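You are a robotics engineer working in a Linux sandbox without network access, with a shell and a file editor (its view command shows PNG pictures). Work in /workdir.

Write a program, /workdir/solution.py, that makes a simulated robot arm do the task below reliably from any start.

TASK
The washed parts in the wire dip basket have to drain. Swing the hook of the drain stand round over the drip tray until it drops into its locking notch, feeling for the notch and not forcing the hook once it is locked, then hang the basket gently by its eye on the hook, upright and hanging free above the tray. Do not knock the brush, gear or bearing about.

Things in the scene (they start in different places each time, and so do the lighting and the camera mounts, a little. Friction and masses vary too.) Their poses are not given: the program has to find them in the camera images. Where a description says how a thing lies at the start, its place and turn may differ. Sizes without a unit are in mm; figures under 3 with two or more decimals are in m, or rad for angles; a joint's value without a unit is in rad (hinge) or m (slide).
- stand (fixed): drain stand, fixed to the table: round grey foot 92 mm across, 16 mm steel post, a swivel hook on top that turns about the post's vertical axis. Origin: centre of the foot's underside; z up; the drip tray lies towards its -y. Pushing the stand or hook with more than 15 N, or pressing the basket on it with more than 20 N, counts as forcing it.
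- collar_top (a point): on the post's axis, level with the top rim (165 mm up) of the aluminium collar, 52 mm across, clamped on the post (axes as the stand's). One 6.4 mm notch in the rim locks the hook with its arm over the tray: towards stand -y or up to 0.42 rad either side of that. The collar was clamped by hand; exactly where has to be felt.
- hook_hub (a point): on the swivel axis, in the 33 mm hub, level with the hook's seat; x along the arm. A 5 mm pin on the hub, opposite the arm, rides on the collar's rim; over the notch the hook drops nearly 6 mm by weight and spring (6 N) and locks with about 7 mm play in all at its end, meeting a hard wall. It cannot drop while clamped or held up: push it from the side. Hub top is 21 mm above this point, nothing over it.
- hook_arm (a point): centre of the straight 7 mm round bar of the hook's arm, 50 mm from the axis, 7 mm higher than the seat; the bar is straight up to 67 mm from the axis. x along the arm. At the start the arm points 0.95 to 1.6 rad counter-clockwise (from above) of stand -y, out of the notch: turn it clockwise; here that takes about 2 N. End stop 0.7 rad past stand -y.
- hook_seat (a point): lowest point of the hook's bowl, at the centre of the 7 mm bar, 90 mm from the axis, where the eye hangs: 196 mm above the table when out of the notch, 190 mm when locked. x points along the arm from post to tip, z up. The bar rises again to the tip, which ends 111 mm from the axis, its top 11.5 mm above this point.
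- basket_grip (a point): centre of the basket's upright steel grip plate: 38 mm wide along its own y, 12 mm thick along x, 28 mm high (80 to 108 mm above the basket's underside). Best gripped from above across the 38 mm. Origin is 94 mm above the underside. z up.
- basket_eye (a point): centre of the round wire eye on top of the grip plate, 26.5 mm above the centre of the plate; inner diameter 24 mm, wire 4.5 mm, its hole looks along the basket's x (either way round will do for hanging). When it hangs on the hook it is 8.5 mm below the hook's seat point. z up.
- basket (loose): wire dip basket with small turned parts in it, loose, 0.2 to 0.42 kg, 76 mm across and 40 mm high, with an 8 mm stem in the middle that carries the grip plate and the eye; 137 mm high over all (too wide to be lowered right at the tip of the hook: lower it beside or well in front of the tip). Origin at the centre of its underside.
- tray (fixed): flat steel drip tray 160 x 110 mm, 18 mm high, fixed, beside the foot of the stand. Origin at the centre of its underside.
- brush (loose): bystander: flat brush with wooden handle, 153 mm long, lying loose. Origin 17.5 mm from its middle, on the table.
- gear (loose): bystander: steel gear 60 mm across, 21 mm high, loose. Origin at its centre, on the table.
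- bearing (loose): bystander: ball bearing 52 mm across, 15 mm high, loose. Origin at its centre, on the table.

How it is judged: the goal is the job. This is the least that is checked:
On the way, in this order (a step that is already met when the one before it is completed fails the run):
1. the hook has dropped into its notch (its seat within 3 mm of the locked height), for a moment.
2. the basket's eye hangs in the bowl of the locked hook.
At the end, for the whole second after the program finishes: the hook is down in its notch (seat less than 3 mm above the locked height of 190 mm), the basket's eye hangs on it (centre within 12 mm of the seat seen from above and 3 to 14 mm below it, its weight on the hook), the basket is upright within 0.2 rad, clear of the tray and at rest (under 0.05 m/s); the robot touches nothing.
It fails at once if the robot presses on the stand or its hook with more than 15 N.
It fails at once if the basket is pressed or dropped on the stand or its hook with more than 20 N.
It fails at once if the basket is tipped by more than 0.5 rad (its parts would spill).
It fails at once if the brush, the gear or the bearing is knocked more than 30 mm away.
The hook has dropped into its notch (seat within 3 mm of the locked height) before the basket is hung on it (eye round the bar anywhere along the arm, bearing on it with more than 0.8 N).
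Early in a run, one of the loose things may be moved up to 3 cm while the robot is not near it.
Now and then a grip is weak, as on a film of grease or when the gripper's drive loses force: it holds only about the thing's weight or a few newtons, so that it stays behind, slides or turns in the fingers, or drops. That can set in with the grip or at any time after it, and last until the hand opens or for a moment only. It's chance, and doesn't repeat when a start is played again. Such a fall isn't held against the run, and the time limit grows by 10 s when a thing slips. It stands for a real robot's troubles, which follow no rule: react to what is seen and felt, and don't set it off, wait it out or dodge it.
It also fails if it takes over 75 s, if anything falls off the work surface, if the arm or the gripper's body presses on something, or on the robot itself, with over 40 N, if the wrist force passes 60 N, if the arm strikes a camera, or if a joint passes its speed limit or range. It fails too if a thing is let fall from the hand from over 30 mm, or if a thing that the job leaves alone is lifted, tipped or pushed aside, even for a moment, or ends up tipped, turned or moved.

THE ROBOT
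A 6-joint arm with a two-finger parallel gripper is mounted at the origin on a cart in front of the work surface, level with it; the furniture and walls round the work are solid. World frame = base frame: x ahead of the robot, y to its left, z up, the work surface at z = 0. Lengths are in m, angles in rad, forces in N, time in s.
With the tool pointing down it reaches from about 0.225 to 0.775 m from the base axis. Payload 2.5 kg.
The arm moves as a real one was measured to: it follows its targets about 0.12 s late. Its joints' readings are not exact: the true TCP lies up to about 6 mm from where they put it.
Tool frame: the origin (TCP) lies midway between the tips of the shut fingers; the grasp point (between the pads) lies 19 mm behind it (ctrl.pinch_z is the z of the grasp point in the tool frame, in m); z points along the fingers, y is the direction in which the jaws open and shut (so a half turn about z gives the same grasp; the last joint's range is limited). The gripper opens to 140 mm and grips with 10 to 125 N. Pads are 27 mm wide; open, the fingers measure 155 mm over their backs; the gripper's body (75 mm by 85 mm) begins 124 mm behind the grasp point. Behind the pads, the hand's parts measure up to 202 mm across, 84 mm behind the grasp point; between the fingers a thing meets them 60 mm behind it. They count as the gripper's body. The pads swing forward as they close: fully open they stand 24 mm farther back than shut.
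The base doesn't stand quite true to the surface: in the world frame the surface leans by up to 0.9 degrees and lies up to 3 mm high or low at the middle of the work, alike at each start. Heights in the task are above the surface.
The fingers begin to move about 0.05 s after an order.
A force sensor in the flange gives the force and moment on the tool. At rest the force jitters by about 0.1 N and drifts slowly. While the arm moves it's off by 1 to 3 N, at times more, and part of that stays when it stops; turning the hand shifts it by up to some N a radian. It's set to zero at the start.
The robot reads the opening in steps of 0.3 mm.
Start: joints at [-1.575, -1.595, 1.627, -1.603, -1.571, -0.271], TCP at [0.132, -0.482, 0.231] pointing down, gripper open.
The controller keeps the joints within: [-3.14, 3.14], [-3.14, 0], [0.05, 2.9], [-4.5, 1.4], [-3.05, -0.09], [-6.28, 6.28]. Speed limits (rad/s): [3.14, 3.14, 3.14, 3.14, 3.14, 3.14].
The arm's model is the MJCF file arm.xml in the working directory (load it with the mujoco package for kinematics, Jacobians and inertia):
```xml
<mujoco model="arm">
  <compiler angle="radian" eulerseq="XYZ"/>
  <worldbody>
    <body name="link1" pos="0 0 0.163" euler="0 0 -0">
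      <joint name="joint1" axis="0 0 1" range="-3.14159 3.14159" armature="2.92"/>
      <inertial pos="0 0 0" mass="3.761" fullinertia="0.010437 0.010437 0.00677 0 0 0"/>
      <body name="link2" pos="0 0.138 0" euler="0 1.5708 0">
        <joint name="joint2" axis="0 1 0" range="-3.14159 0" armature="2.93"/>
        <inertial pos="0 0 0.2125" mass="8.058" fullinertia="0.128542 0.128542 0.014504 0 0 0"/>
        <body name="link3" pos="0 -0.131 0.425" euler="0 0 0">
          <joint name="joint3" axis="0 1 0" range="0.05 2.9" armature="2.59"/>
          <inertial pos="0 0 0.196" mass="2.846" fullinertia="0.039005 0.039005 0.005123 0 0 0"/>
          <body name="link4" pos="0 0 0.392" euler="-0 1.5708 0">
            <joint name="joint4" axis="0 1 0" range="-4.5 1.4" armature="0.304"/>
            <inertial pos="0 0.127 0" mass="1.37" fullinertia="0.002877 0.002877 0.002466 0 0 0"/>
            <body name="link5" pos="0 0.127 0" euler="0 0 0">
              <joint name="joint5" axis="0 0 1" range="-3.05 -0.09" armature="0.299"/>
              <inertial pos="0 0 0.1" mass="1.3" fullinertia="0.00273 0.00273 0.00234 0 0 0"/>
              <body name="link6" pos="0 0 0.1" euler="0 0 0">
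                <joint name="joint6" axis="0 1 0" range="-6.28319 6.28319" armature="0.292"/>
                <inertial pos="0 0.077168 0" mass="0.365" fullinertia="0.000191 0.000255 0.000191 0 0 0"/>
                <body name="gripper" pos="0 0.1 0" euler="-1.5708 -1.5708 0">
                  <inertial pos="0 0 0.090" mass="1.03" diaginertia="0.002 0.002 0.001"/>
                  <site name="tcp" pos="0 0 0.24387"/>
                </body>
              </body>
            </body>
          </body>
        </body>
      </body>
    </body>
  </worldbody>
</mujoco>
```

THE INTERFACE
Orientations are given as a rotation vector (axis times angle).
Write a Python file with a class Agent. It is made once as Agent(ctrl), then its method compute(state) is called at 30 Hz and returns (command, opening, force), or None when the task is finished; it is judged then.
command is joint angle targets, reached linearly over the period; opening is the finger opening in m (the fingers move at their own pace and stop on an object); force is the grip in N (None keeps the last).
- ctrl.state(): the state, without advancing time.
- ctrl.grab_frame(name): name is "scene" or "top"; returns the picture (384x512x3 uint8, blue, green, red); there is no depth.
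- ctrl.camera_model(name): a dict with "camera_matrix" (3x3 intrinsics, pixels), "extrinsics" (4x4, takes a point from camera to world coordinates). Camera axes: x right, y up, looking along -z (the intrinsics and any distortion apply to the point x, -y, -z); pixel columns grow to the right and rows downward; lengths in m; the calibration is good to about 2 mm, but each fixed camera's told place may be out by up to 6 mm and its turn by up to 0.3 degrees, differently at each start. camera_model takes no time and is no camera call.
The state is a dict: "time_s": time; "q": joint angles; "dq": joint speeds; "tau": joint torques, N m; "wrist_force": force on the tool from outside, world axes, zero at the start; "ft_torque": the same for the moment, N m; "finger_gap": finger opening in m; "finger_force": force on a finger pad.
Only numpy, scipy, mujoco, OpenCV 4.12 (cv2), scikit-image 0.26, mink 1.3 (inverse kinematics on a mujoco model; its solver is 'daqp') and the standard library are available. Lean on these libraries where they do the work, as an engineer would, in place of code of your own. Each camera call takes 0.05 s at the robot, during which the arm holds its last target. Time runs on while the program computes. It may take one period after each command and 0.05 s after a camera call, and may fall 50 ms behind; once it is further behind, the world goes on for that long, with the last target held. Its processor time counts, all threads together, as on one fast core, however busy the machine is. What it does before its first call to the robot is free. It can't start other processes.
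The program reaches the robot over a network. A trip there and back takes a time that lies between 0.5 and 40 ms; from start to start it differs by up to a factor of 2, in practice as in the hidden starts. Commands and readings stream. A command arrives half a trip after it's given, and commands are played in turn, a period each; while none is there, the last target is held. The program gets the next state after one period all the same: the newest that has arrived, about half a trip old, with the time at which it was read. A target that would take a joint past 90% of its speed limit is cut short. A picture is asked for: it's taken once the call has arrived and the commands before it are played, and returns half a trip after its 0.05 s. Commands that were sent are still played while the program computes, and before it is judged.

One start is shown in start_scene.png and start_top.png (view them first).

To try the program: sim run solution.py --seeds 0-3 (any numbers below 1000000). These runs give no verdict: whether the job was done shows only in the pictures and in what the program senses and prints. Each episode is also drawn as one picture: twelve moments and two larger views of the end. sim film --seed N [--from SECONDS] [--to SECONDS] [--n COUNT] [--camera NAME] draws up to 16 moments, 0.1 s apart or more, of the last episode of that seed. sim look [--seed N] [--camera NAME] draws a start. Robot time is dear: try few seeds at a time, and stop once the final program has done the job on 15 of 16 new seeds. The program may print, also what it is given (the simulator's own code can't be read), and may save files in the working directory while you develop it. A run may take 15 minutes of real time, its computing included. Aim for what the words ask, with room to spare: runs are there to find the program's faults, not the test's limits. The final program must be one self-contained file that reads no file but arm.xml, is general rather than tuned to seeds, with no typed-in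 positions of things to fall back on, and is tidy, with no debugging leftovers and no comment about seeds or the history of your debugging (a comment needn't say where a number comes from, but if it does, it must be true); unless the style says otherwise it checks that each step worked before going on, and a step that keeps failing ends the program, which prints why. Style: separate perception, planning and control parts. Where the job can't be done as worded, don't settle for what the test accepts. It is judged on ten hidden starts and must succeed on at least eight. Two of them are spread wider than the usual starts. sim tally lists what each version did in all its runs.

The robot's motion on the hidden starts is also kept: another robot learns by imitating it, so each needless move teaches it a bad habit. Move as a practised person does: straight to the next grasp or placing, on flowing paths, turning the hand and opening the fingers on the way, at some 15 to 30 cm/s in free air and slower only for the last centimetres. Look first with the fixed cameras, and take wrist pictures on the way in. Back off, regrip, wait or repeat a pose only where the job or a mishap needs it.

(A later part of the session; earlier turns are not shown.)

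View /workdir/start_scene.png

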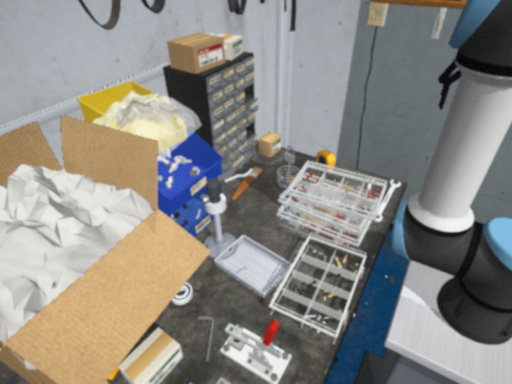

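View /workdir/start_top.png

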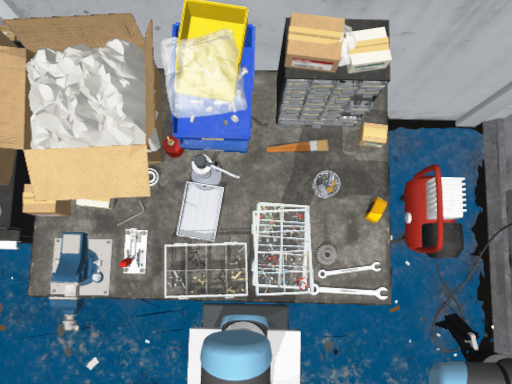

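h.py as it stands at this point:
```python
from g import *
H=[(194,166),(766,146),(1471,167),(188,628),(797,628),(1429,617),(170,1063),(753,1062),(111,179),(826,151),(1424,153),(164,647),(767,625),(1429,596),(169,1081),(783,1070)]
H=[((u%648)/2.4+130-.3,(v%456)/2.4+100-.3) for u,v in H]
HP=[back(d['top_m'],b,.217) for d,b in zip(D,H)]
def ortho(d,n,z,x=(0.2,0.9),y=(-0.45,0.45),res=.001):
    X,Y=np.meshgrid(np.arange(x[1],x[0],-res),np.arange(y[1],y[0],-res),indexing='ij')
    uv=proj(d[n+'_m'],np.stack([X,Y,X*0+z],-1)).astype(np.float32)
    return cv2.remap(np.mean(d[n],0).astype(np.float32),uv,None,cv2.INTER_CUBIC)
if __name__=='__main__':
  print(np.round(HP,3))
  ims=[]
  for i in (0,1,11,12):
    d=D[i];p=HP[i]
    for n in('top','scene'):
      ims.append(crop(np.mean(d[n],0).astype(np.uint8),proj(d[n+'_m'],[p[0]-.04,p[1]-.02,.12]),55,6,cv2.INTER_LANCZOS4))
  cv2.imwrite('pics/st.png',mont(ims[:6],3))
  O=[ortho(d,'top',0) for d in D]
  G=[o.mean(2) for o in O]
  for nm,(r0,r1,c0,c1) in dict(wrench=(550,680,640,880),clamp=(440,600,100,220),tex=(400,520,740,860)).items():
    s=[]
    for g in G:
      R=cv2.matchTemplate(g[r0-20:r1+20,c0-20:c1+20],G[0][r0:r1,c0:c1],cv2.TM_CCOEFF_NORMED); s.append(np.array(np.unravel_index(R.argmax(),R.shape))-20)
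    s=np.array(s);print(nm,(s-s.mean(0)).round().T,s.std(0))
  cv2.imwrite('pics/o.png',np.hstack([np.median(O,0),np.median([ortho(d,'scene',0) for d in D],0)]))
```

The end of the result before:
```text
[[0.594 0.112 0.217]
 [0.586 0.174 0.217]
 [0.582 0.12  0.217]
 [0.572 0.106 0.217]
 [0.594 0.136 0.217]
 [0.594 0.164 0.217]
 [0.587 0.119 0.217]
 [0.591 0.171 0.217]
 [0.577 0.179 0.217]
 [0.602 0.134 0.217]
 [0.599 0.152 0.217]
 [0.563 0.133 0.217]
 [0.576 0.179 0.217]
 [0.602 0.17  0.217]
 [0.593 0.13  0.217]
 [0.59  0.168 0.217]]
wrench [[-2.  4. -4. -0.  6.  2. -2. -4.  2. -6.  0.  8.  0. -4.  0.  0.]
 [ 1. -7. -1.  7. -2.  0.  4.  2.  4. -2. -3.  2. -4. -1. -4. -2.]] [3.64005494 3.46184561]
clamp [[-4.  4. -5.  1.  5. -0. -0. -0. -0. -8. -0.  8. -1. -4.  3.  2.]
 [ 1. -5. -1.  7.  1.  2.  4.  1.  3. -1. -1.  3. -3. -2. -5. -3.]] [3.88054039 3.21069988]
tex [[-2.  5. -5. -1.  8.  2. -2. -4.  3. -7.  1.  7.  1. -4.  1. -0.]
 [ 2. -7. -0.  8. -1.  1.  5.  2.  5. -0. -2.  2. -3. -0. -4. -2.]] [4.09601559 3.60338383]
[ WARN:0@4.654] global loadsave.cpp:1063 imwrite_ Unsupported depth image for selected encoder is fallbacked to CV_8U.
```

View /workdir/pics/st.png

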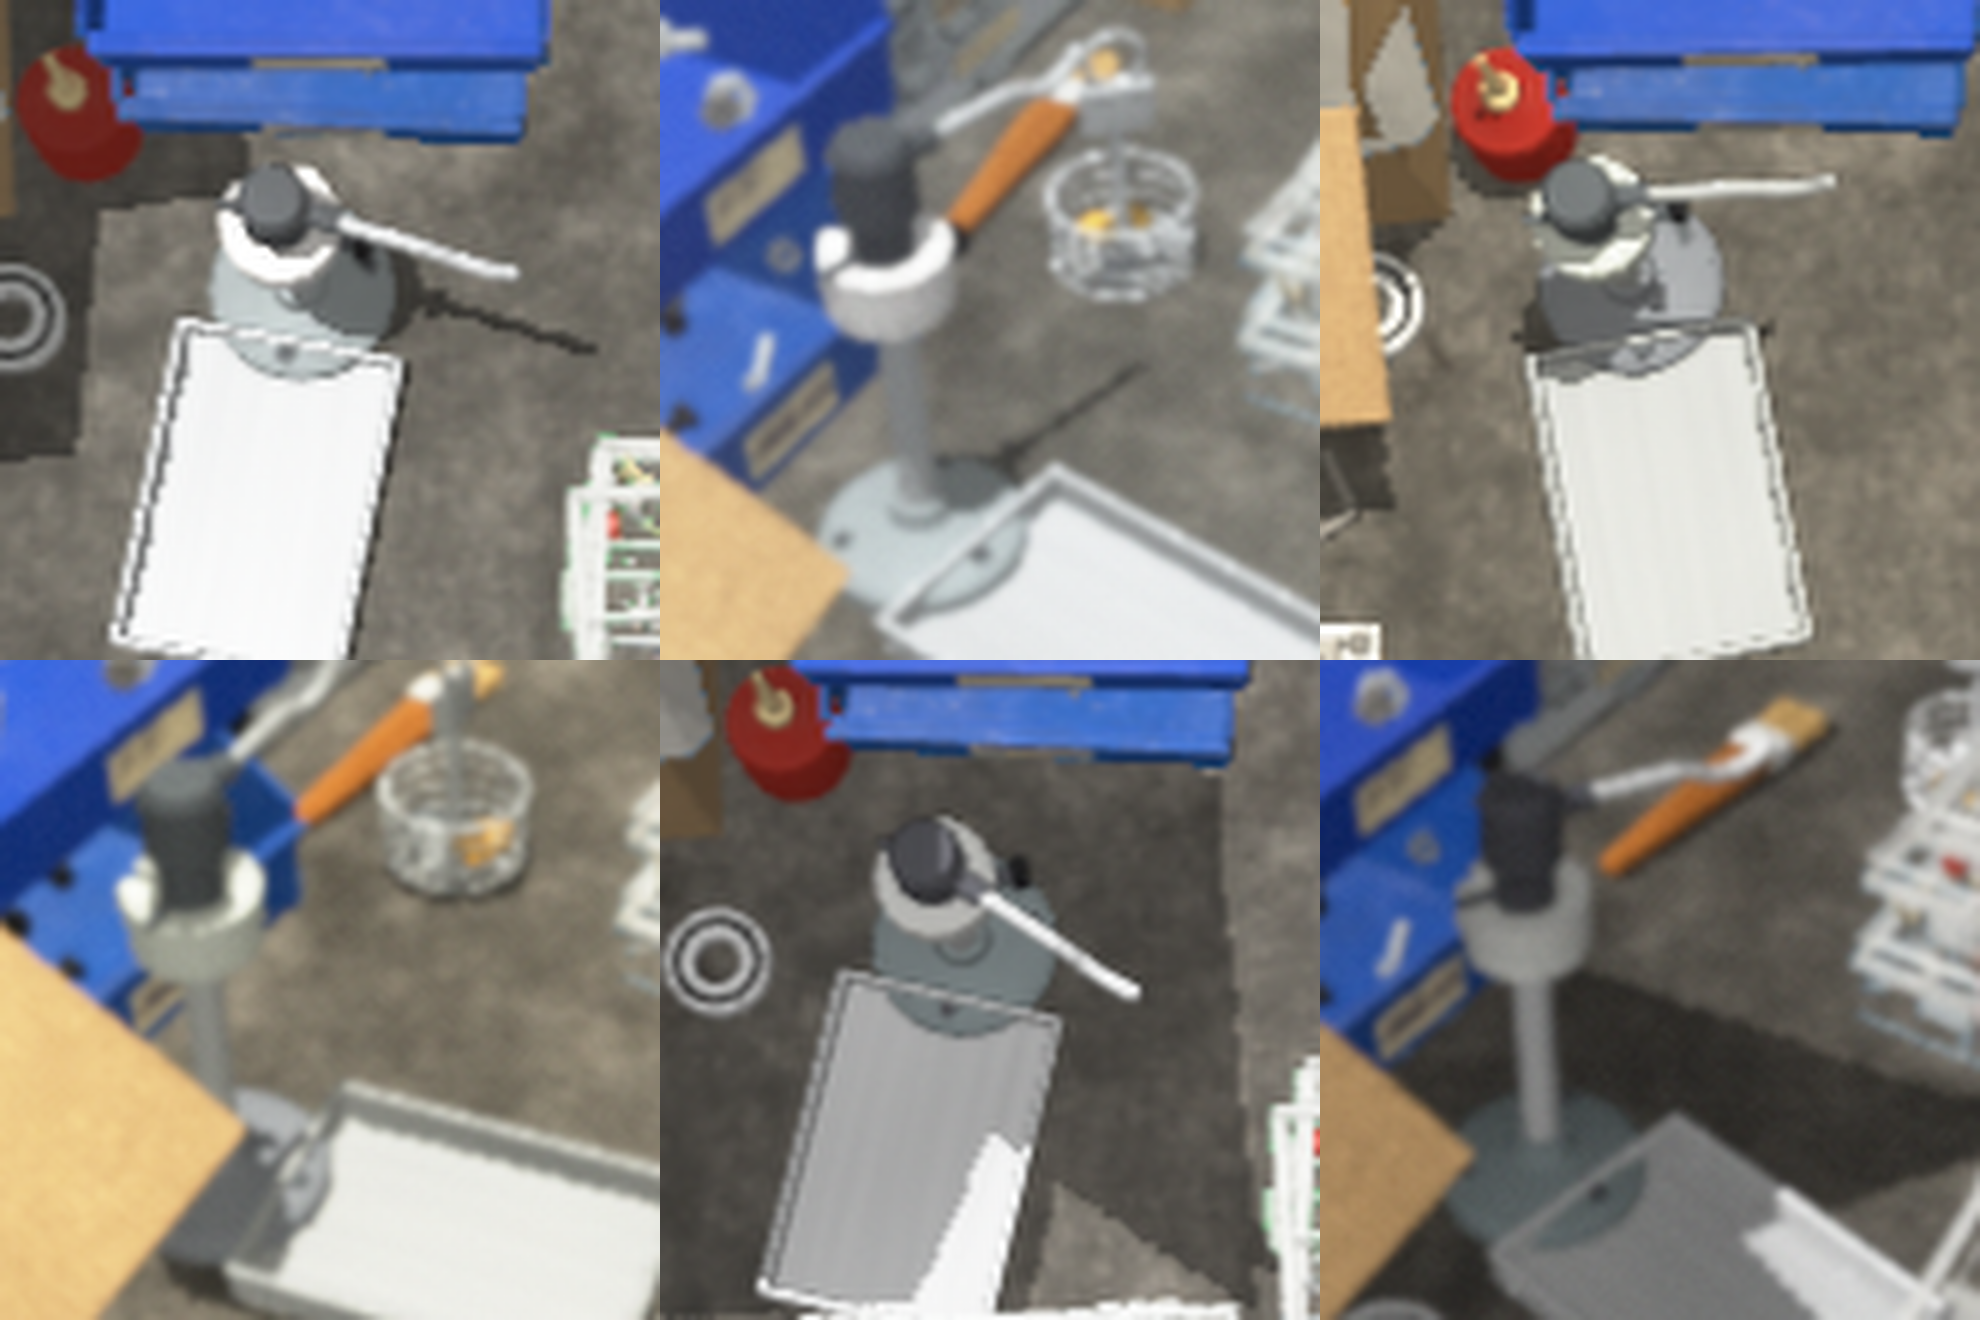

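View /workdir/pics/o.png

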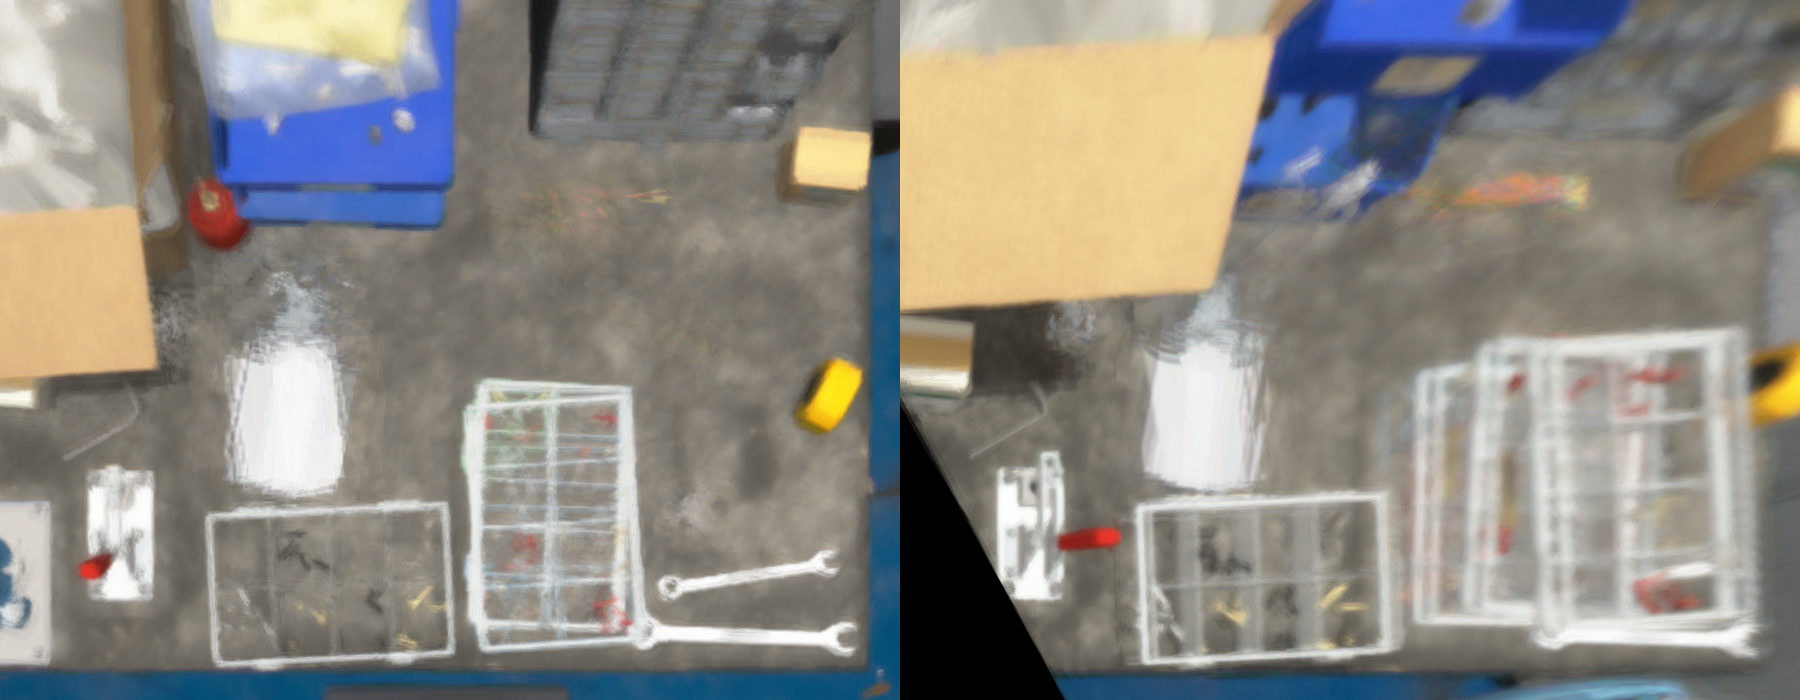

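```bash
cd /workdir; cat > p0.py <<'E'
"""Lock the hook of the drain stand over the drip tray, then hang the dip basket on it."""
from dataclasses import dataclass

import cv2
import mink
import mujoco
import numpy as np
from scipy import ndimage, optimize
from scipy.interpolate import PchipInterpolator
from skimage.graph import route_through_array

cv2.setNumThreads(1)

# ---------------------------------------------------------------------------------------------
# Shapes of the things (m, rad)
# ---------------------------------------------------------------------------------------------
TRAY_LENGTH, TRAY_WIDTH, TRAY_HEIGHT = 0.160, 0.110, 0.018
TRAY_FROM_POST = 0.105
COLLAR_RADIUS, COLLAR_TOP = 0.026, 0.165
POST_RADIUS, HUB_RADIUS, BAR_RADIUS = 0.008, 0.0165, 0.0035
SEAT_FREE, SEAT_LOCKED = 0.196, 0.190
SEAT_REACH, TIP_REACH = 0.090, 0.111
BAR_RISE = PchipInterpolator([0.0, 0.067, 0.079, 0.090, 0.100, 0.108],   # bar above the seat,
                             [0.007, 0.007, 0.0025, 0.0, 0.0025, 0.008])  # by reach
NOTCH_SPREAD, END_STOP = 0.42, 0.7
BASKET_RADIUS, BASKET_RIM = 0.038, 0.040
PLATE_WIDTH, PLATE_THICKNESS, PLATE_BOTTOM, PLATE_TOP = 0.038, 0.012, 0.080, 0.108
GRIP_HEIGHT, EYE_HEIGHT, EYE_RADIUS, EYE_SAG = 0.094, 0.1205, 0.01425, 0.0085


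class Failure(Exception):
    """A step of the job could not be done."""


def heading(angle):
    return np.stack([np.cos(angle), np.sin(angle)], -1)


def across(angle):
    """The direction a quarter turn counter-clockwise of heading(angle)."""
    return heading(angle + np.pi / 2)


def at_height(xy, z):
    xy = np.asarray(xy, float)
    return np.stack(np.broadcast_arrays(xy[..., 0], xy[..., 1], z), -1)


def nearest_turn(angle, reference, period=2 * np.pi):
    return angle - period * np.round((angle - reference) / period)

E
cat > p1.py <<'E'

# ---------------------------------------------------------------------------------------------
# Perception
# ---------------------------------------------------------------------------------------------
CIRCLE = heading(np.linspace(0, 2 * np.pi, 36, endpoint=False))


@dataclass
class Stand:
    axis: np.ndarray    # the post, seen from above
    tray_angle: float   # direction from the post to the tray
    hook_angle: float


@dataclass
class Basket:
    centre: np.ndarray
    yaw: float          # direction in which the eye's hole looks


class Grid:
    """Square cells over the part of the work surface that the arm can reach."""

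    def __init__(self, step):
        self.step = step
        self.xy = np.stack(np.mgrid[0.15:0.85:step, -0.6:0.6:step], -1)
        radius = np.linalg.norm(self.xy, axis=-1)
        self.reachable = (radius > 0.225) & (radius < 0.775)

    def cell(self, xy):
        return tuple(np.round((xy - self.xy[0, 0]) / self.step).astype(int).T)


class View:
    """One picture together with its camera's geometry."""

    def __init__(self, picture, model):
        self.colour = picture.astype(np.float32)
        self.white = np.log(self.colour.min(axis=2) + 20)   # high on bright, uncoloured things
        self.matrix = np.asarray(model["camera_matrix"])
        self.pose = np.array(model["extrinsics"])

    def project(self, points):
        local = (points - self.pose[:3, 3]) @ self.pose[:3, :3] * [1, -1, -1]
        return local @ self.matrix[:2].T / local[..., 2:]

    @staticmethod
    def sample(image, pixels):
        rows = pixels.reshape(-1, pixels.shape[-2], 2).astype(np.float32)
        values = cv2.remap(image, rows, None, cv2.INTER_CUBIC, borderMode=cv2.BORDER_REPLICATE)
        return values.reshape(pixels.shape[:-1] + image.shape[2:])

    def white_at(self, xy, z):
        return self.sample(self.white, self.project(at_height(xy, z)))

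    def flanks(self, image, curve, width):
        """The image on a curve in space, and `width` pixels to either side of it."""
        pixels = self.project(curve)
        normal = np.gradient(pixels, axis=-2)[..., ::-1] * [1, -1]
        normal *= width / np.linalg.norm(normal, axis=-1, keepdims=True)
        return self.sample(image, np.stack([pixels, pixels + normal, pixels - normal]))

    def ridge(self, curve, width):
        """How clearly a bright wire runs along the curve, -1 to 1."""
        middle, left, right = self.flanks(self.white, curve, width)
        return (np.tanh(2 * (middle - left)) + np.tanh(2 * (middle - right))).mean(axis=-1) / 2

    def edge(self, curve):
        """How clearly an outline runs along the curve, 0 to 1."""
        _, left, right = self.flanks(self.colour, curve, 0.8)
        return np.tanh(4 * (abs(left - right) / (left + right + 40)).mean(axis=-1)).mean(axis=-1)


def climb(score, start, steps, evaluations=120):
    """The nearest maximum of score, and its value."""
    start, steps = np.asarray(start, float), np.asarray(steps)
    simplex = np.vstack([np.zeros(len(start)), np.eye(len(start))])
    best = optimize.minimize(lambda u: -score(start + u * steps), simplex[0], method="Nelder-Mead",
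                             options=dict(initial_simplex=simplex, xatol=0.03, fatol=1e-3,
                                          maxfev=evaluations))
    return start + best.x * steps, -best.fun


def peaks(score, spacing, count):
    cells = np.argwhere((score == ndimage.maximum_filter(score, spacing)) & (score > 0))
    return [tuple(c) for c in cells[np.argsort(-score[tuple(cells.T)])[:count]]]


def offsets(reach, step):
    ticks = np.arange(-round(reach / step), round(reach / step) + 1) * step
    return np.stack(np.meshgrid(ticks, ticks, indexing="ij"), -1)


def bar_score(view, axis, angle, seat):
    reach = np.linspace(0.034, 0.106, 25)
    xy = np.asarray(axis)[..., None, :] + reach[:, None] * heading(angle)[..., None, :]
    return view.ridge(at_height(xy, np.asarray(seat)[..., None] + BAR_RISE(reach)), 2.2)


def column_score(view, axis, seat):
    """How well the outlines of hub, collar and post fit an upright axis."""
    facing = np.arctan2(*(view.pose[:2, 3] - np.reshape(axis, (-1, 2))[0])[::-1])
    axis = np.asarray(axis)[..., None, :]
    arc = np.linspace(-1, 1, 20)
    hub = at_height(axis - HUB_RADIUS * heading(facing + 1.7 * arc), seat + 0.016)
    collar = at_height(axis + COLLAR_RADIUS * heading(facing + 2.0 * arc), COLLAR_TOP)
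    sides = [view.edge(at_height(axis + side * radius * across(facing), np.linspace(low, high, 6)))
             for radius, low, high in ((HUB_RADIUS, seat, seat + 0.016),
                                       (COLLAR_RADIUS, 0.143, COLLAR_TOP))
             for side in (-1, 1)]
    return (view.edge(hub) + view.edge(collar) + np.mean(sides, axis=0)) / 3


def tray_candidates(top):
    """Places and directions of the solid bright rectangles most like the tray."""
    grid = Grid(0.005)
    image = ndimage.grey_opening(ndimage.median_filter(top.white_at(grid.xy, 0.01), 3), 5)
    around = offsets(0.11, grid.step)
    angles = np.arange(0, np.pi, np.pi / 30)
    scores = []
    for angle in angles:
        outside = np.maximum(abs(around @ heading(angle)) - TRAY_LENGTH / 2,
                             abs(around @ across(angle)) - TRAY_WIDTH / 2)
        inner, outer = (outside < 0) & (outside > -0.02), (outside > 0) & (outside < 0.012)
        scores.append(cv2.filter2D(image, -1, inner / inner.sum() - outer / outer.sum()))
    scores = np.array(scores)
    return [(grid.xy[c], angles[scores[:, c[0], c[1]].argmax()])
            for c in peaks(scores.max(axis=0) * grid.reachable, 15, 3)]


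def tray_score(top, centre, angle):
    """Contrast along the tray's two long sides."""
    line = centre + np.linspace(-0.45, 0.45, 20)[:, None] * TRAY_LENGTH * heading(angle)
    out = np.array([1, -1])[:, None, None] * across(angle)
    inner, outer = (top.white_at(line + out * (TRAY_WIDTH / 2 + d), TRAY_HEIGHT)
                    for d in (-0.001, 0.003))
    floor = top.white_at(line + out * (TRAY_WIDTH / 2 - 0.008), TRAY_HEIGHT)
    return np.tanh(inner + floor - 2 * outer).mean()


def find_stand(top):
    """The stand at the end of the tray, with the hook still out of its notch."""
    found = []
    for centre, angle in tray_candidates(top):
        (shift, angle), tray_fit = climb(
            lambda p: tray_score(top, centre + p[0] * across(p[1]), p[1]), [0, angle], [0.002, 0.04])
        for tray_angle in (angle, angle + np.pi):
            axes = (centre + shift * across(angle) - TRAY_FROM_POST * heading(tray_angle)
                    + offsets(0.012, 0.002).reshape(-1, 2))
            hub = top.white_at(axes[:, None] + 0.011 * CIRCLE, SEAT_FREE + 0.02).mean(axis=1)
            rim = top.white_at(axes[:, None] + 0.022 * CIRCLE, COLLAR_TOP).mean(axis=1)
            fits = column_score(top, axes, SEAT_FREE) + rim - hub
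            axis = axes[fits.argmax()]
            hook_angles = tray_angle + np.arange(0.5, 2.1, 0.02)
            bars = bar_score(top, axis, hook_angles, SEAT_FREE)
            found.append((tray_fit + fits.max() + bars.max(),
                          Stand(axis, tray_angle, hook_angles[bars.argmax()])))
    quality, stand = max(found, key=lambda f: f[0])
    print('DBG stand', np.round(sorted(f[0] for f in found)[-2:], 2))
    if quality < 1.3:
        raise Failure("the drain stand and its tray are not to be seen")

    def fit(p):
        tip = top.white_at(p[:2] + np.outer([TIP_REACH - 0.003, TIP_REACH + 0.003], heading(p[2])),
                           SEAT_FREE + 0.008)
        return (column_score(top, p[:2], SEAT_FREE) + bar_score(top, p[:2], p[2], SEAT_FREE)
                + 0.3 * (tip[0] - tip[1]))

    best, _ = climb(fit, [*stand.axis, stand.hook_angle], [0.001, 0.001, 0.02])
    return Stand(best[:2], stand.tray_angle, best[2])


def find_rim(top):
    """Centre of the basket's bright wire rim, and how clearly it is seen."""
    def rim_score(centre):
        wire, outside, inside = (top.white_at(centre + radius * CIRCLE, BASKET_RIM)
                                 for radius in BASKET_RADIUS + np.array([-0.001, 0.004, -0.006]))
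        return (np.tanh(3 * (wire - outside)) + np.tanh(3 * (wire - inside))).mean() / 2

    grid = Grid(0.0025)
    off_rim = abs(np.linalg.norm(offsets(0.05, grid.step), axis=-1) - BASKET_RADIUS + 0.001)
    wire, beside = off_rim < 0.002, (off_rim > 0.004) & (off_rim < 0.008)
    image = top.white_at(grid.xy, BASKET_RIM)
    detail = np.tanh(5 * (image - cv2.GaussianBlur(image, (0, 0), 2)))
    score = cv2.filter2D(detail, -1, wire / wire.sum() - beside / beside.sum())
    fits = [climb(rim_score, grid.xy[c], [0.001, 0.001], 40) for c in peaks(score * grid.reachable, 9, 3)]
    print('DBG rim', np.round([f[1] for f in fits], 2))
    return max(fits, key=lambda f: f[1])
E
cat p0.py p1.py > per.py; cat > t1.py <<'E'
from h import *
from per import *
import time
ims=[];R=[]
for i,d in enumerate(D):
    v=View(d['top'][0],d['top_m']);t=time.time();s=find_stand(v);t1=time.time();c,q=find_rim(v);R.append(c)
    print(i,((s.axis-HP[i][:2])*1e3).round(1),round(s.tray_angle-np.pi,2),round(s.hook_angle-s.tray_angle,2),((c-BP[i][:2])*1e3).round(1),round(t1-t,3),round(time.time()-t1,3))
    c0=np.round(v.project(at_height(s.axis+[-.02,-.04],.2)));im=crop(d['top'][0],c0,34,7)
    r=np.linspace(.03,.111,10)
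    for P in (at_height(s.axis+HUB_RADIUS*CIRCLE,.212),at_height(s.axis+COLLAR_RADIUS*CIRCLE,.165),at_height(s.axis+np.outer(r,heading(s.hook_angle)),.196+BAR_RISE(r))):
        for u in (v.project(P)-c0+34.5)*7: cv2.circle(im,tuple(u.astype(int)),1,(0,0,255),-1)
    ims.append(im)
cv2.imwrite('pics/t.png',mont(ims,4));np.save('rim.npy',R)
E
python3 t1.py
```

View /workdir/pics/t.png

```text
DBG stand [1.46 2.59]
DBG rim [0.71 0.17 0.34]
0 [1.6 2.8] -0.18 1.48 [ 3.5 -1.1] 0.226 0.047
DBG stand [1.78 2.36]
DBG rim [0.73 0.34 0.33]
1 [2.  2.3] 0.18 1.46 [ 3.6 -0. ] 0.2 0.04
DBG stand [1.56 2.56]
DBG rim [0.72 0.36 0.11]
2 [ 0.5 -0.9] -0.19 1.35 [ 3.8 -0.6] 0.228 0.046
DBG stand [1.5 2.7]
DBG rim [0.7  0.16 0.3 ]
3 [0.4 1.6] 0.01 1.23 [ 2.8 -0.6] 0.227 0.044
DBG stand [1.54 2.59]
DBG rim [0.77 0.33 0.3 ]
4 [1.4 2.1] -0.19 1.56 [ 2.8 -1.6] 0.198 0.042
DBG stand [1.51 2.67]
DBG rim [0.78 0.24 0.36]
5 [2.4 1.5] -0.12 1.4 [ 1.1 -3. ] 0.217 0.046
DBG stand [1.31 2.49]
DBG rim [0.72 0.26 0.29]
6 [1.7 1.1] -0.06 1.0 [ 2.2 -1. ] 0.2 0.043
DBG stand [1.37 2.78]
DBG rim [0.78 0.34 0.27]
7 [-0.   3.4] -0.09 1.13 [ 1.6 -2.8] 0.224 0.051
DBG stand [1.44 2.75]
DBG rim [0.83 0.35 0.36]
8 [2.7 1.4] 0.1 1.12 [ 1.9 -2.2] 0.224 0.047
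DBG stand [1.81 2.45]
DBG rim [0.76 0.23 0.06]
9 [4.5 0.7] 0.13 1.24 [ 2.7 -0.3] 0.244 0.043
DBG stand [1.34 2.4 ]
DBG rim [0.77 0.34 0.36]
10 [2.9 0.4] -0.12 1.47 [ 1.9 -0.6] 0.201 0.044
DBG stand [1.56 2.75]
DBG rim [0.71 0.4  0.15]
11 [2.7 2.3] -0.22 1.22 [ 2.7 -1.5] 0.226 0.054
DBG stand [1.45 2.51]
DBG rim [0.72 0.26 0.39]
12 [1.4 3.5] -0.15 0.98 [ 2.1 -0.8] 0.247 0.05
DBG stand [1.45 2.57]
DBG rim [0.73 0.23 0.32]
13 [0.8 2.3] -0.13 1.17 [ 0.6 -3.1] 0.236 0.047
DBG stand [1.49 2.65]
DBG rim [0.81 0.33 0.32]
14 [3.3 0.6] 0.16 1.41 [ 2.3 -2.3] 0.228 0.049
DBG stand [1.08 2.41]
DBG rim [0.82 0.33 0.25]
15 [2.5 1.6] -0.19 1.47 [ 2.4 -2.3] 0.231 0.049
```

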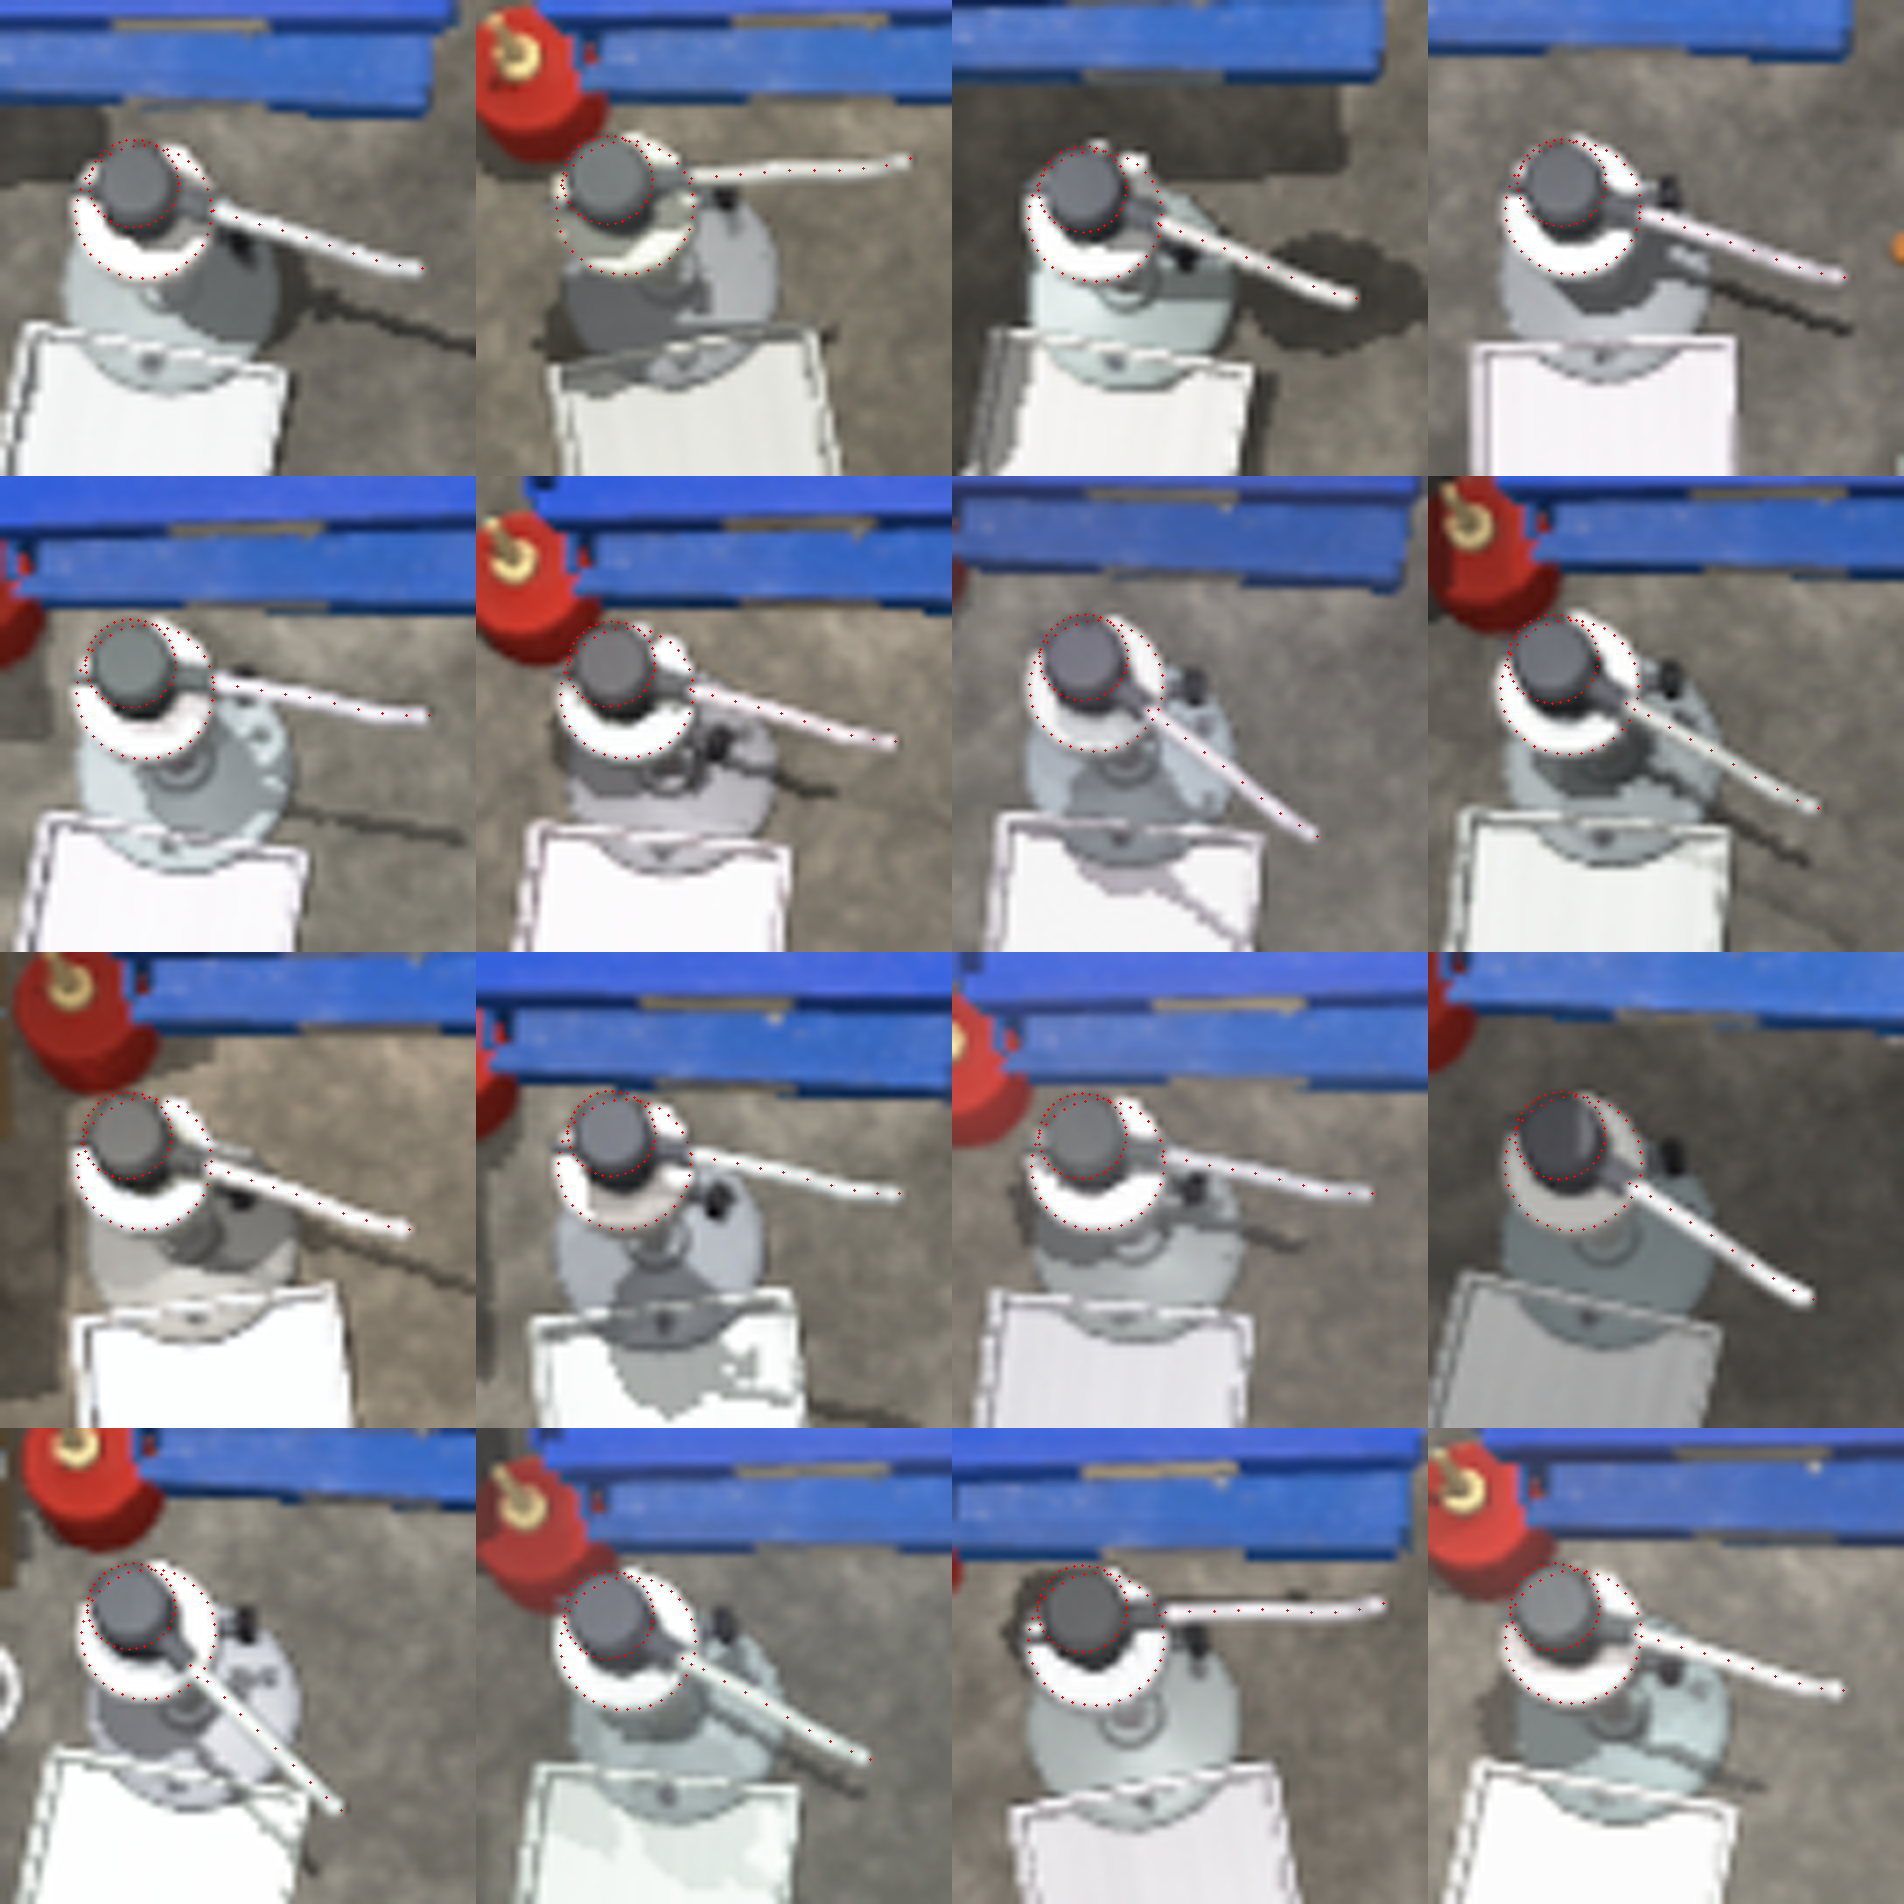

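```bash
cd /workdir; cat > t2.py <<'E'
from h import *
from per import *
R=np.load('rim.npy')
# rough brass direction in image, degrees clockwise from up
A=[45,165,228,80,165,268,200,48,45,115,20,255,118,80,207,205]
out=[]
for z in (.012,.022,.108):
  ims=[]
  for i,d in enumerate(D):
    v=View(d['top'][0],d['top_m']);a=-np.radians(A[i])
    o=offsets(.045,.0005);xy=R[i]+o[...,1:]*heading(a)-o[...,:1]*across(a)
    ims.append(v.sample(v.colour,v.project(at_height(xy,z))))
  out+=ims+[np.median(ims,0),np.mean(ims,0)]
cv2.imwrite('pics/t.png',mont(out,9).clip(0,255).astype(np.uint8))
E
python3 t2.py
```

View /workdir/pics/t.png

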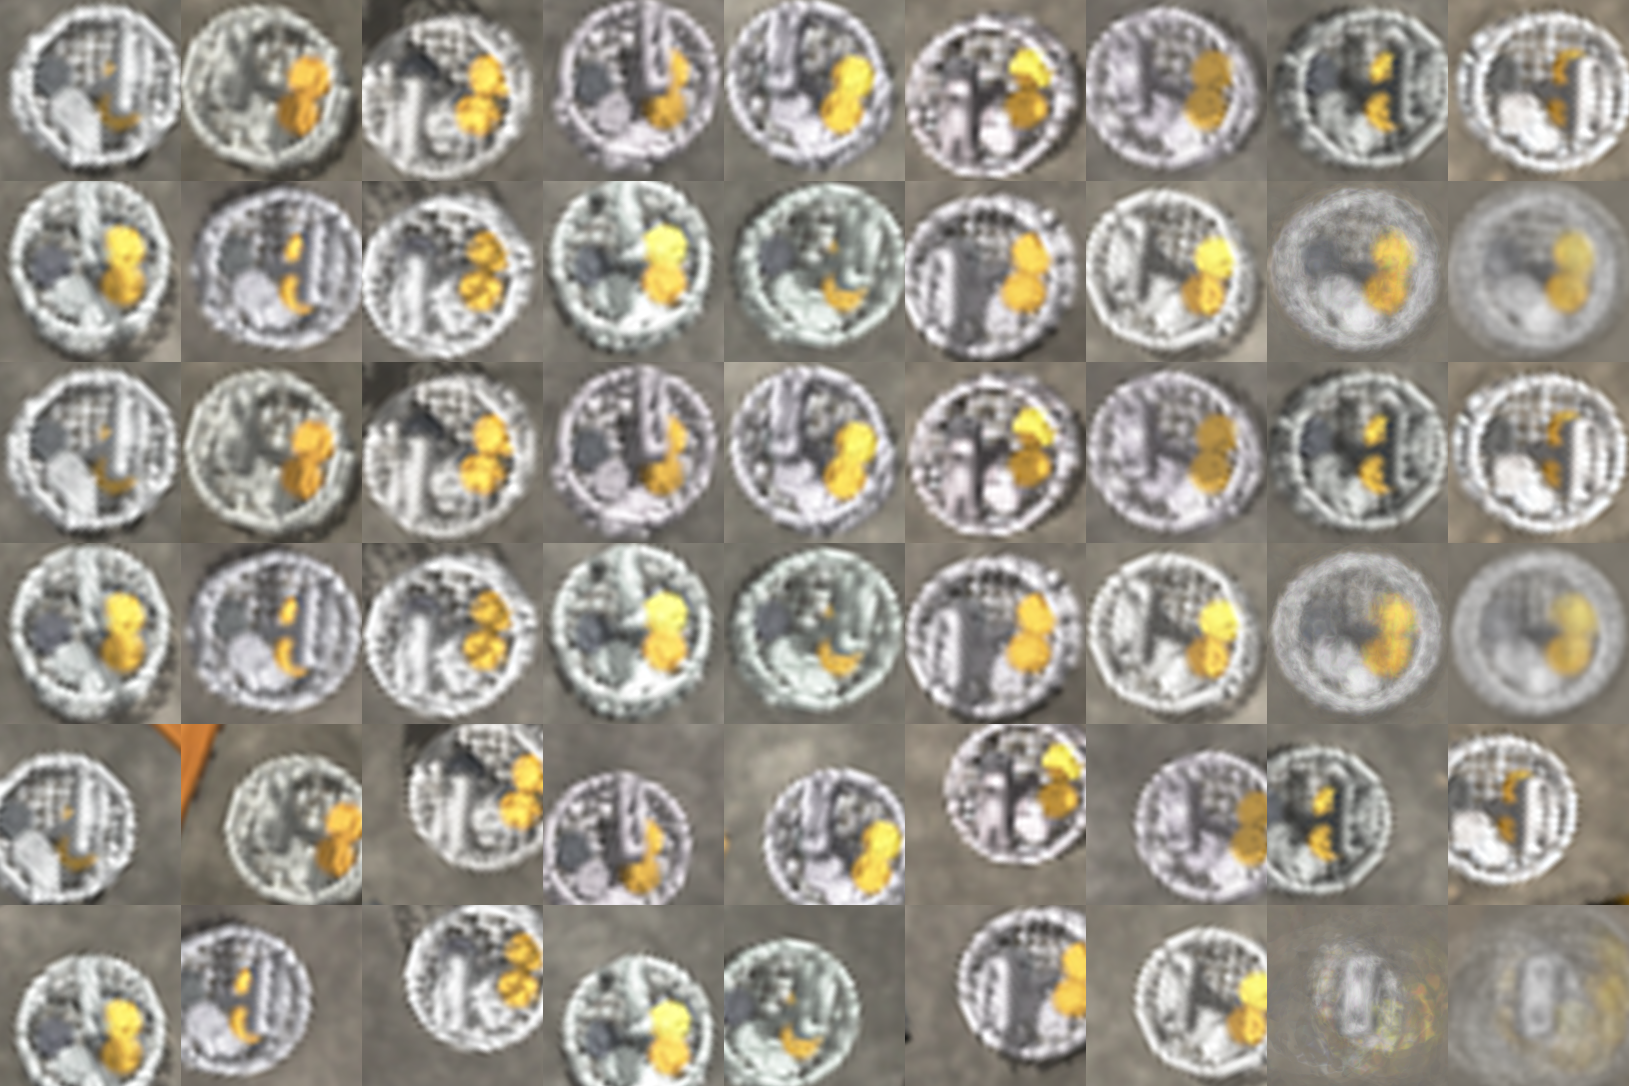

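```bash
cd /workdir; cat > p2.py <<'E'


class BasketPicture:
    """Compares the pixels inside the rim with a drawing of the parts, the grip plate and the eye."""

    # The turned parts in the basket's frame: x, y, top, radius, material.
    PARTS = [(0.000, -0.022, 0.012, 0.0095, "steel"), (0.0135, -0.0105, 0.018, 0.0095, "brass"),
             (-0.020, 0.002, 0.018, 0.0095, "dark"), (-0.011, -0.015, 0.02, 0.0095, "steel"),
             (0.017, 0.0105, 0.02, 0.0095, "brass")]
    BLUR = 0.003

    def __init__(self, top, centre):
        pixels = np.round(top.project(at_height(centre, BASKET_RIM))) + offsets(20, 1).reshape(-1, 2)
        rays = at_height(pixels, 1) @ np.linalg.inv(top.matrix).T * [1, -1, -1] @ top.pose[:3, :3].T
        slope = rays[:, :2] / rays[:, 2:]
        foot = top.pose[:2, 3] - slope * top.pose[2, 3]
        inside = np.linalg.norm(foot + slope * BASKET_RIM - centre, axis=1) < BASKET_RADIUS - 0.005
        self.foot, self.slope = foot[inside], slope[inside]
        colour = top.sample(top.colour, pixels[inside])
        self.grey = colour.mean(axis=1)
        self.yellow = np.clip((colour[:, 2] - colour[:, 0]) / (colour[:, 2] + 20), 0, 0.5)

    def layers(self, centre, yaw):
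        """Share of each pixel covered by each kind of surface."""
        axes = np.array([heading(yaw), across(yaw)])
        foot, slope = axes @ (self.foot - centre).T, axes @ self.slope.T

        def disc(x, y, z, radius):
            return np.hypot(foot[0] + slope[0] * z - x, foot[1] + slope[1] * z - y) - radius

        def plate(z):
            return np.maximum(abs(foot[0] + slope[0] * z) - PLATE_THICKNESS / 2,
                              abs(foot[1] + slope[1] * z) - PLATE_WIDTH / 2)

        eye = EYE_RADIUS * CIRCLE[::2]
        shapes = [(part[4], disc(*part[:4])) for part in self.PARTS] + [
            ("side", disc(0, 0, np.linspace(0, PLATE_BOTTOM, 6)[:, None], 0.004).min(axis=0)),
            ("side", plate(np.linspace(PLATE_BOTTOM, PLATE_TOP, 4)[:, None]).min(axis=0)),
            ("top", plate(PLATE_TOP)),
            ("eye", disc(0, eye[:, :1], EYE_HEIGHT + eye[:, 1:], 0.0025).min(axis=0))]
        shares, uncovered = {}, np.ones(len(self.grey))
        for name, distance in reversed(shapes):
            cover = uncovered * np.clip(0.5 - distance / self.BLUR, 0, 1)
            shares[name] = shares.get(name, 0) + cover
            uncovered = uncovered - cover
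        return dict(shares, mesh=uncovered)

    def score(self, centre, yaw):
        """Explained share of the variation in brightness plus that in yellowness, up to 2."""
        layers = self.layers(centre, yaw)
        design = np.array(list(layers.values()))
        grey = self.grey - self.grey.mean()
        shades = np.linalg.solve(design @ design.T + 2 * np.eye(len(design)), design @ grey)
        brass = np.corrcoef(layers["brass"] + 1e-6 * self.grey, self.yellow)[0, 1]
        return 1 - np.var(grey - shades @ design) / np.var(grey) + max(brass, 0) ** 2


def find_basket(top):
    """The basket standing upright on the work surface, or None."""
    centre, clarity = find_rim(top)
    if clarity < 0.45:
        return None
    picture = BasketPicture(top, centre)
    yaw = max(np.arange(0, 2 * np.pi, 0.13), key=lambda a: picture.score(centre, a))
    best, fit = climb(lambda p: picture.score(p[:2], p[2]), [*centre, yaw], [0.001, 0.001, 0.05], 50)
    print('DBG basket', best.round(4), round(fit, 2), ((best[:2] - centre) * 1e3).round(1))
    return Basket((best[:2] + centre) / 2, best[2]) if fit > 0.7 else None
E
cat p0.py p1.py p2.py > per.py; cat > t3.py <<'E'
from h import *
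from per import *
import time
R=np.load('rim.npy')
A=[45,165,228,80,165,268,200,48,45,115,20,255,118,80,207,205]
V=[View(d['top'][0],d['top_m']) for d in D]
P=[BasketPicture(v,c) for v,c in zip(V,R)]
t=time.time();Y=np.array([find_basket(v).yaw for v in V]);print((time.time()-t)/16)
print(np.degrees(nearest_turn(Y+np.radians(A),0)).round())
C=R.copy()
for it in range(4):
    for k in range(5):
        def f(p):
            BasketPicture.PARTS[k]=(*p,BasketPicture.PARTS[k][4]);return sum(q.score(c,y) for q,c,y in zip(P,C,Y))
        b,s=climb(f,BasketPicture.PARTS[k][:4],[.001,.001,.004,.001]);f(b)
    base=list(BasketPicture.PARTS)
    def g(p):
        BasketPicture.PARTS[:]=[(*(b[0]*heading(-p[0])+b[1]*across(-p[0])),*b[2:]) for b in base];return sum(q.score(c,y+p[0]) for q,c,y in zip(P,C,Y))
    b,s=climb(g,[0],[.03]);g(b);Y+=b[0];print(b,s/16)
    for i in range(16):
        b,_=climb(lambda p:P[i].score(p[:2],p[2]),[*C[i],Y[i]],[.001,.001,.05]);C[i]=(b[:2]+R[i])/2;Y[i]=b[2]
print([(*np.round(p[:4],4).tolist(),p[4]) for p in BasketPicture.PARTS])
print(np.degrees(nearest_turn(Y+np.radians(A),0)).round())
for i in range(16):
    s=[P[i].score(C[i],Y[i]+a) for a in np.arange(0,6.28,.1)];print(i,round(s[0],2),round(max(s[1],s[-1]),2),round(max(s[4:-4]),2))
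E
python3 t3.py | grep -v 'DBG rim'
```

```text
DBG basket [ 0.6172 -0.1034  5.4199] 1.26 [ 0.6 -0. ]
DBG basket [ 0.6218 -0.0705  3.2242] 1.01 [-1.1 -0.4]
DBG basket [ 0.6661 -0.1201  2.0782] 1.32 [-2.6 -0.3]
DBG basket [ 0.6574 -0.1167  4.9101] 1.25 [-0.8 -0.5]
DBG basket [ 0.6056 -0.219   3.2371] 1.34 [-2.1 -0.6]
DBG basket [ 0.5297 -0.2472  1.6373] 1.21 [-1.4  0.1]
DBG basket [ 0.5802 -0.2416  2.7854] 1.41 [-1.8  0.2]
DBG basket [ 0.63   -0.2587  5.4557] 1.07 [-0.2  0.2]
DBG basket [ 0.5113 -0.2863  5.4954] 1.23 [0.4 0.4]
DBG basket [ 0.6018 -0.151   4.3119] 1.24 [ 0.3 -0.9]
DBG basket [ 0.667  -0.0763  5.8568] 1.12 [0.9 0.8]
DBG basket [ 0.5356 -0.2334  1.8059] 1.28 [-1.3  0.9]
DBG basket [ 0.6389 -0.1376  4.331 ] 1.21 [ 0.1 -1.4]
DBG basket [ 0.5511 -0.2828  4.8316] 1.29 [ 0.5 -0.5]
DBG basket [ 0.6769 -0.0665  2.6991] 1.33 [-1.3  0.9]
DBG basket [ 0.5633 -0.2162  2.5239] 1.36 [-1.5  0.2]
0.10829336941242218
[ -4. -10. -13.   1. -10.   2.  -0.   1.  -0.   2.  -4.  -2.   6.  -3.
   2. -10.]
[0.020625] 1.417495824762994
[0.00515625] 1.451731213591379
[0.00328125] 1.4541573453588459
[0.00140625] 1.4550901615802931
[(0.0013, -0.0214, 0.0079, 0.0101, 'steel'), (0.0148, -0.0088, 0.0119, 0.0112, 'brass'), (-0.0208, 0.0081, 0.0033, 0.0122, 'dark'), (-0.0111, -0.0114, 0.0165, 0.0095, 'steel'), (0.0178, 0.0096, 0.0084, 0.0114, 'brass')]
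[ -5. -10.  -8.   4.  -6.   0.   1.  -2.  -0.   8.  -3.  -1.  11.  -2.
  -1. -10.]
0 1.4 1.3 0.32
1 1.2 1.14 0.65
2 1.53 1.46 0.91
3 1.42 1.34 0.56
4 1.58 1.51 0.89
5 1.42 1.36 0.67
6 1.63 1.56 0.91
7 1.3 1.22 0.43
8 1.52 1.41 0.41
9 1.48 1.39 0.65
10 1.41 1.28 0.42
11 1.49 1.42 0.79
12 1.42 1.35 0.74
13 1.42 1.3 0.51
14 1.49 1.44 0.86
15 1.57 1.48 0.79
```

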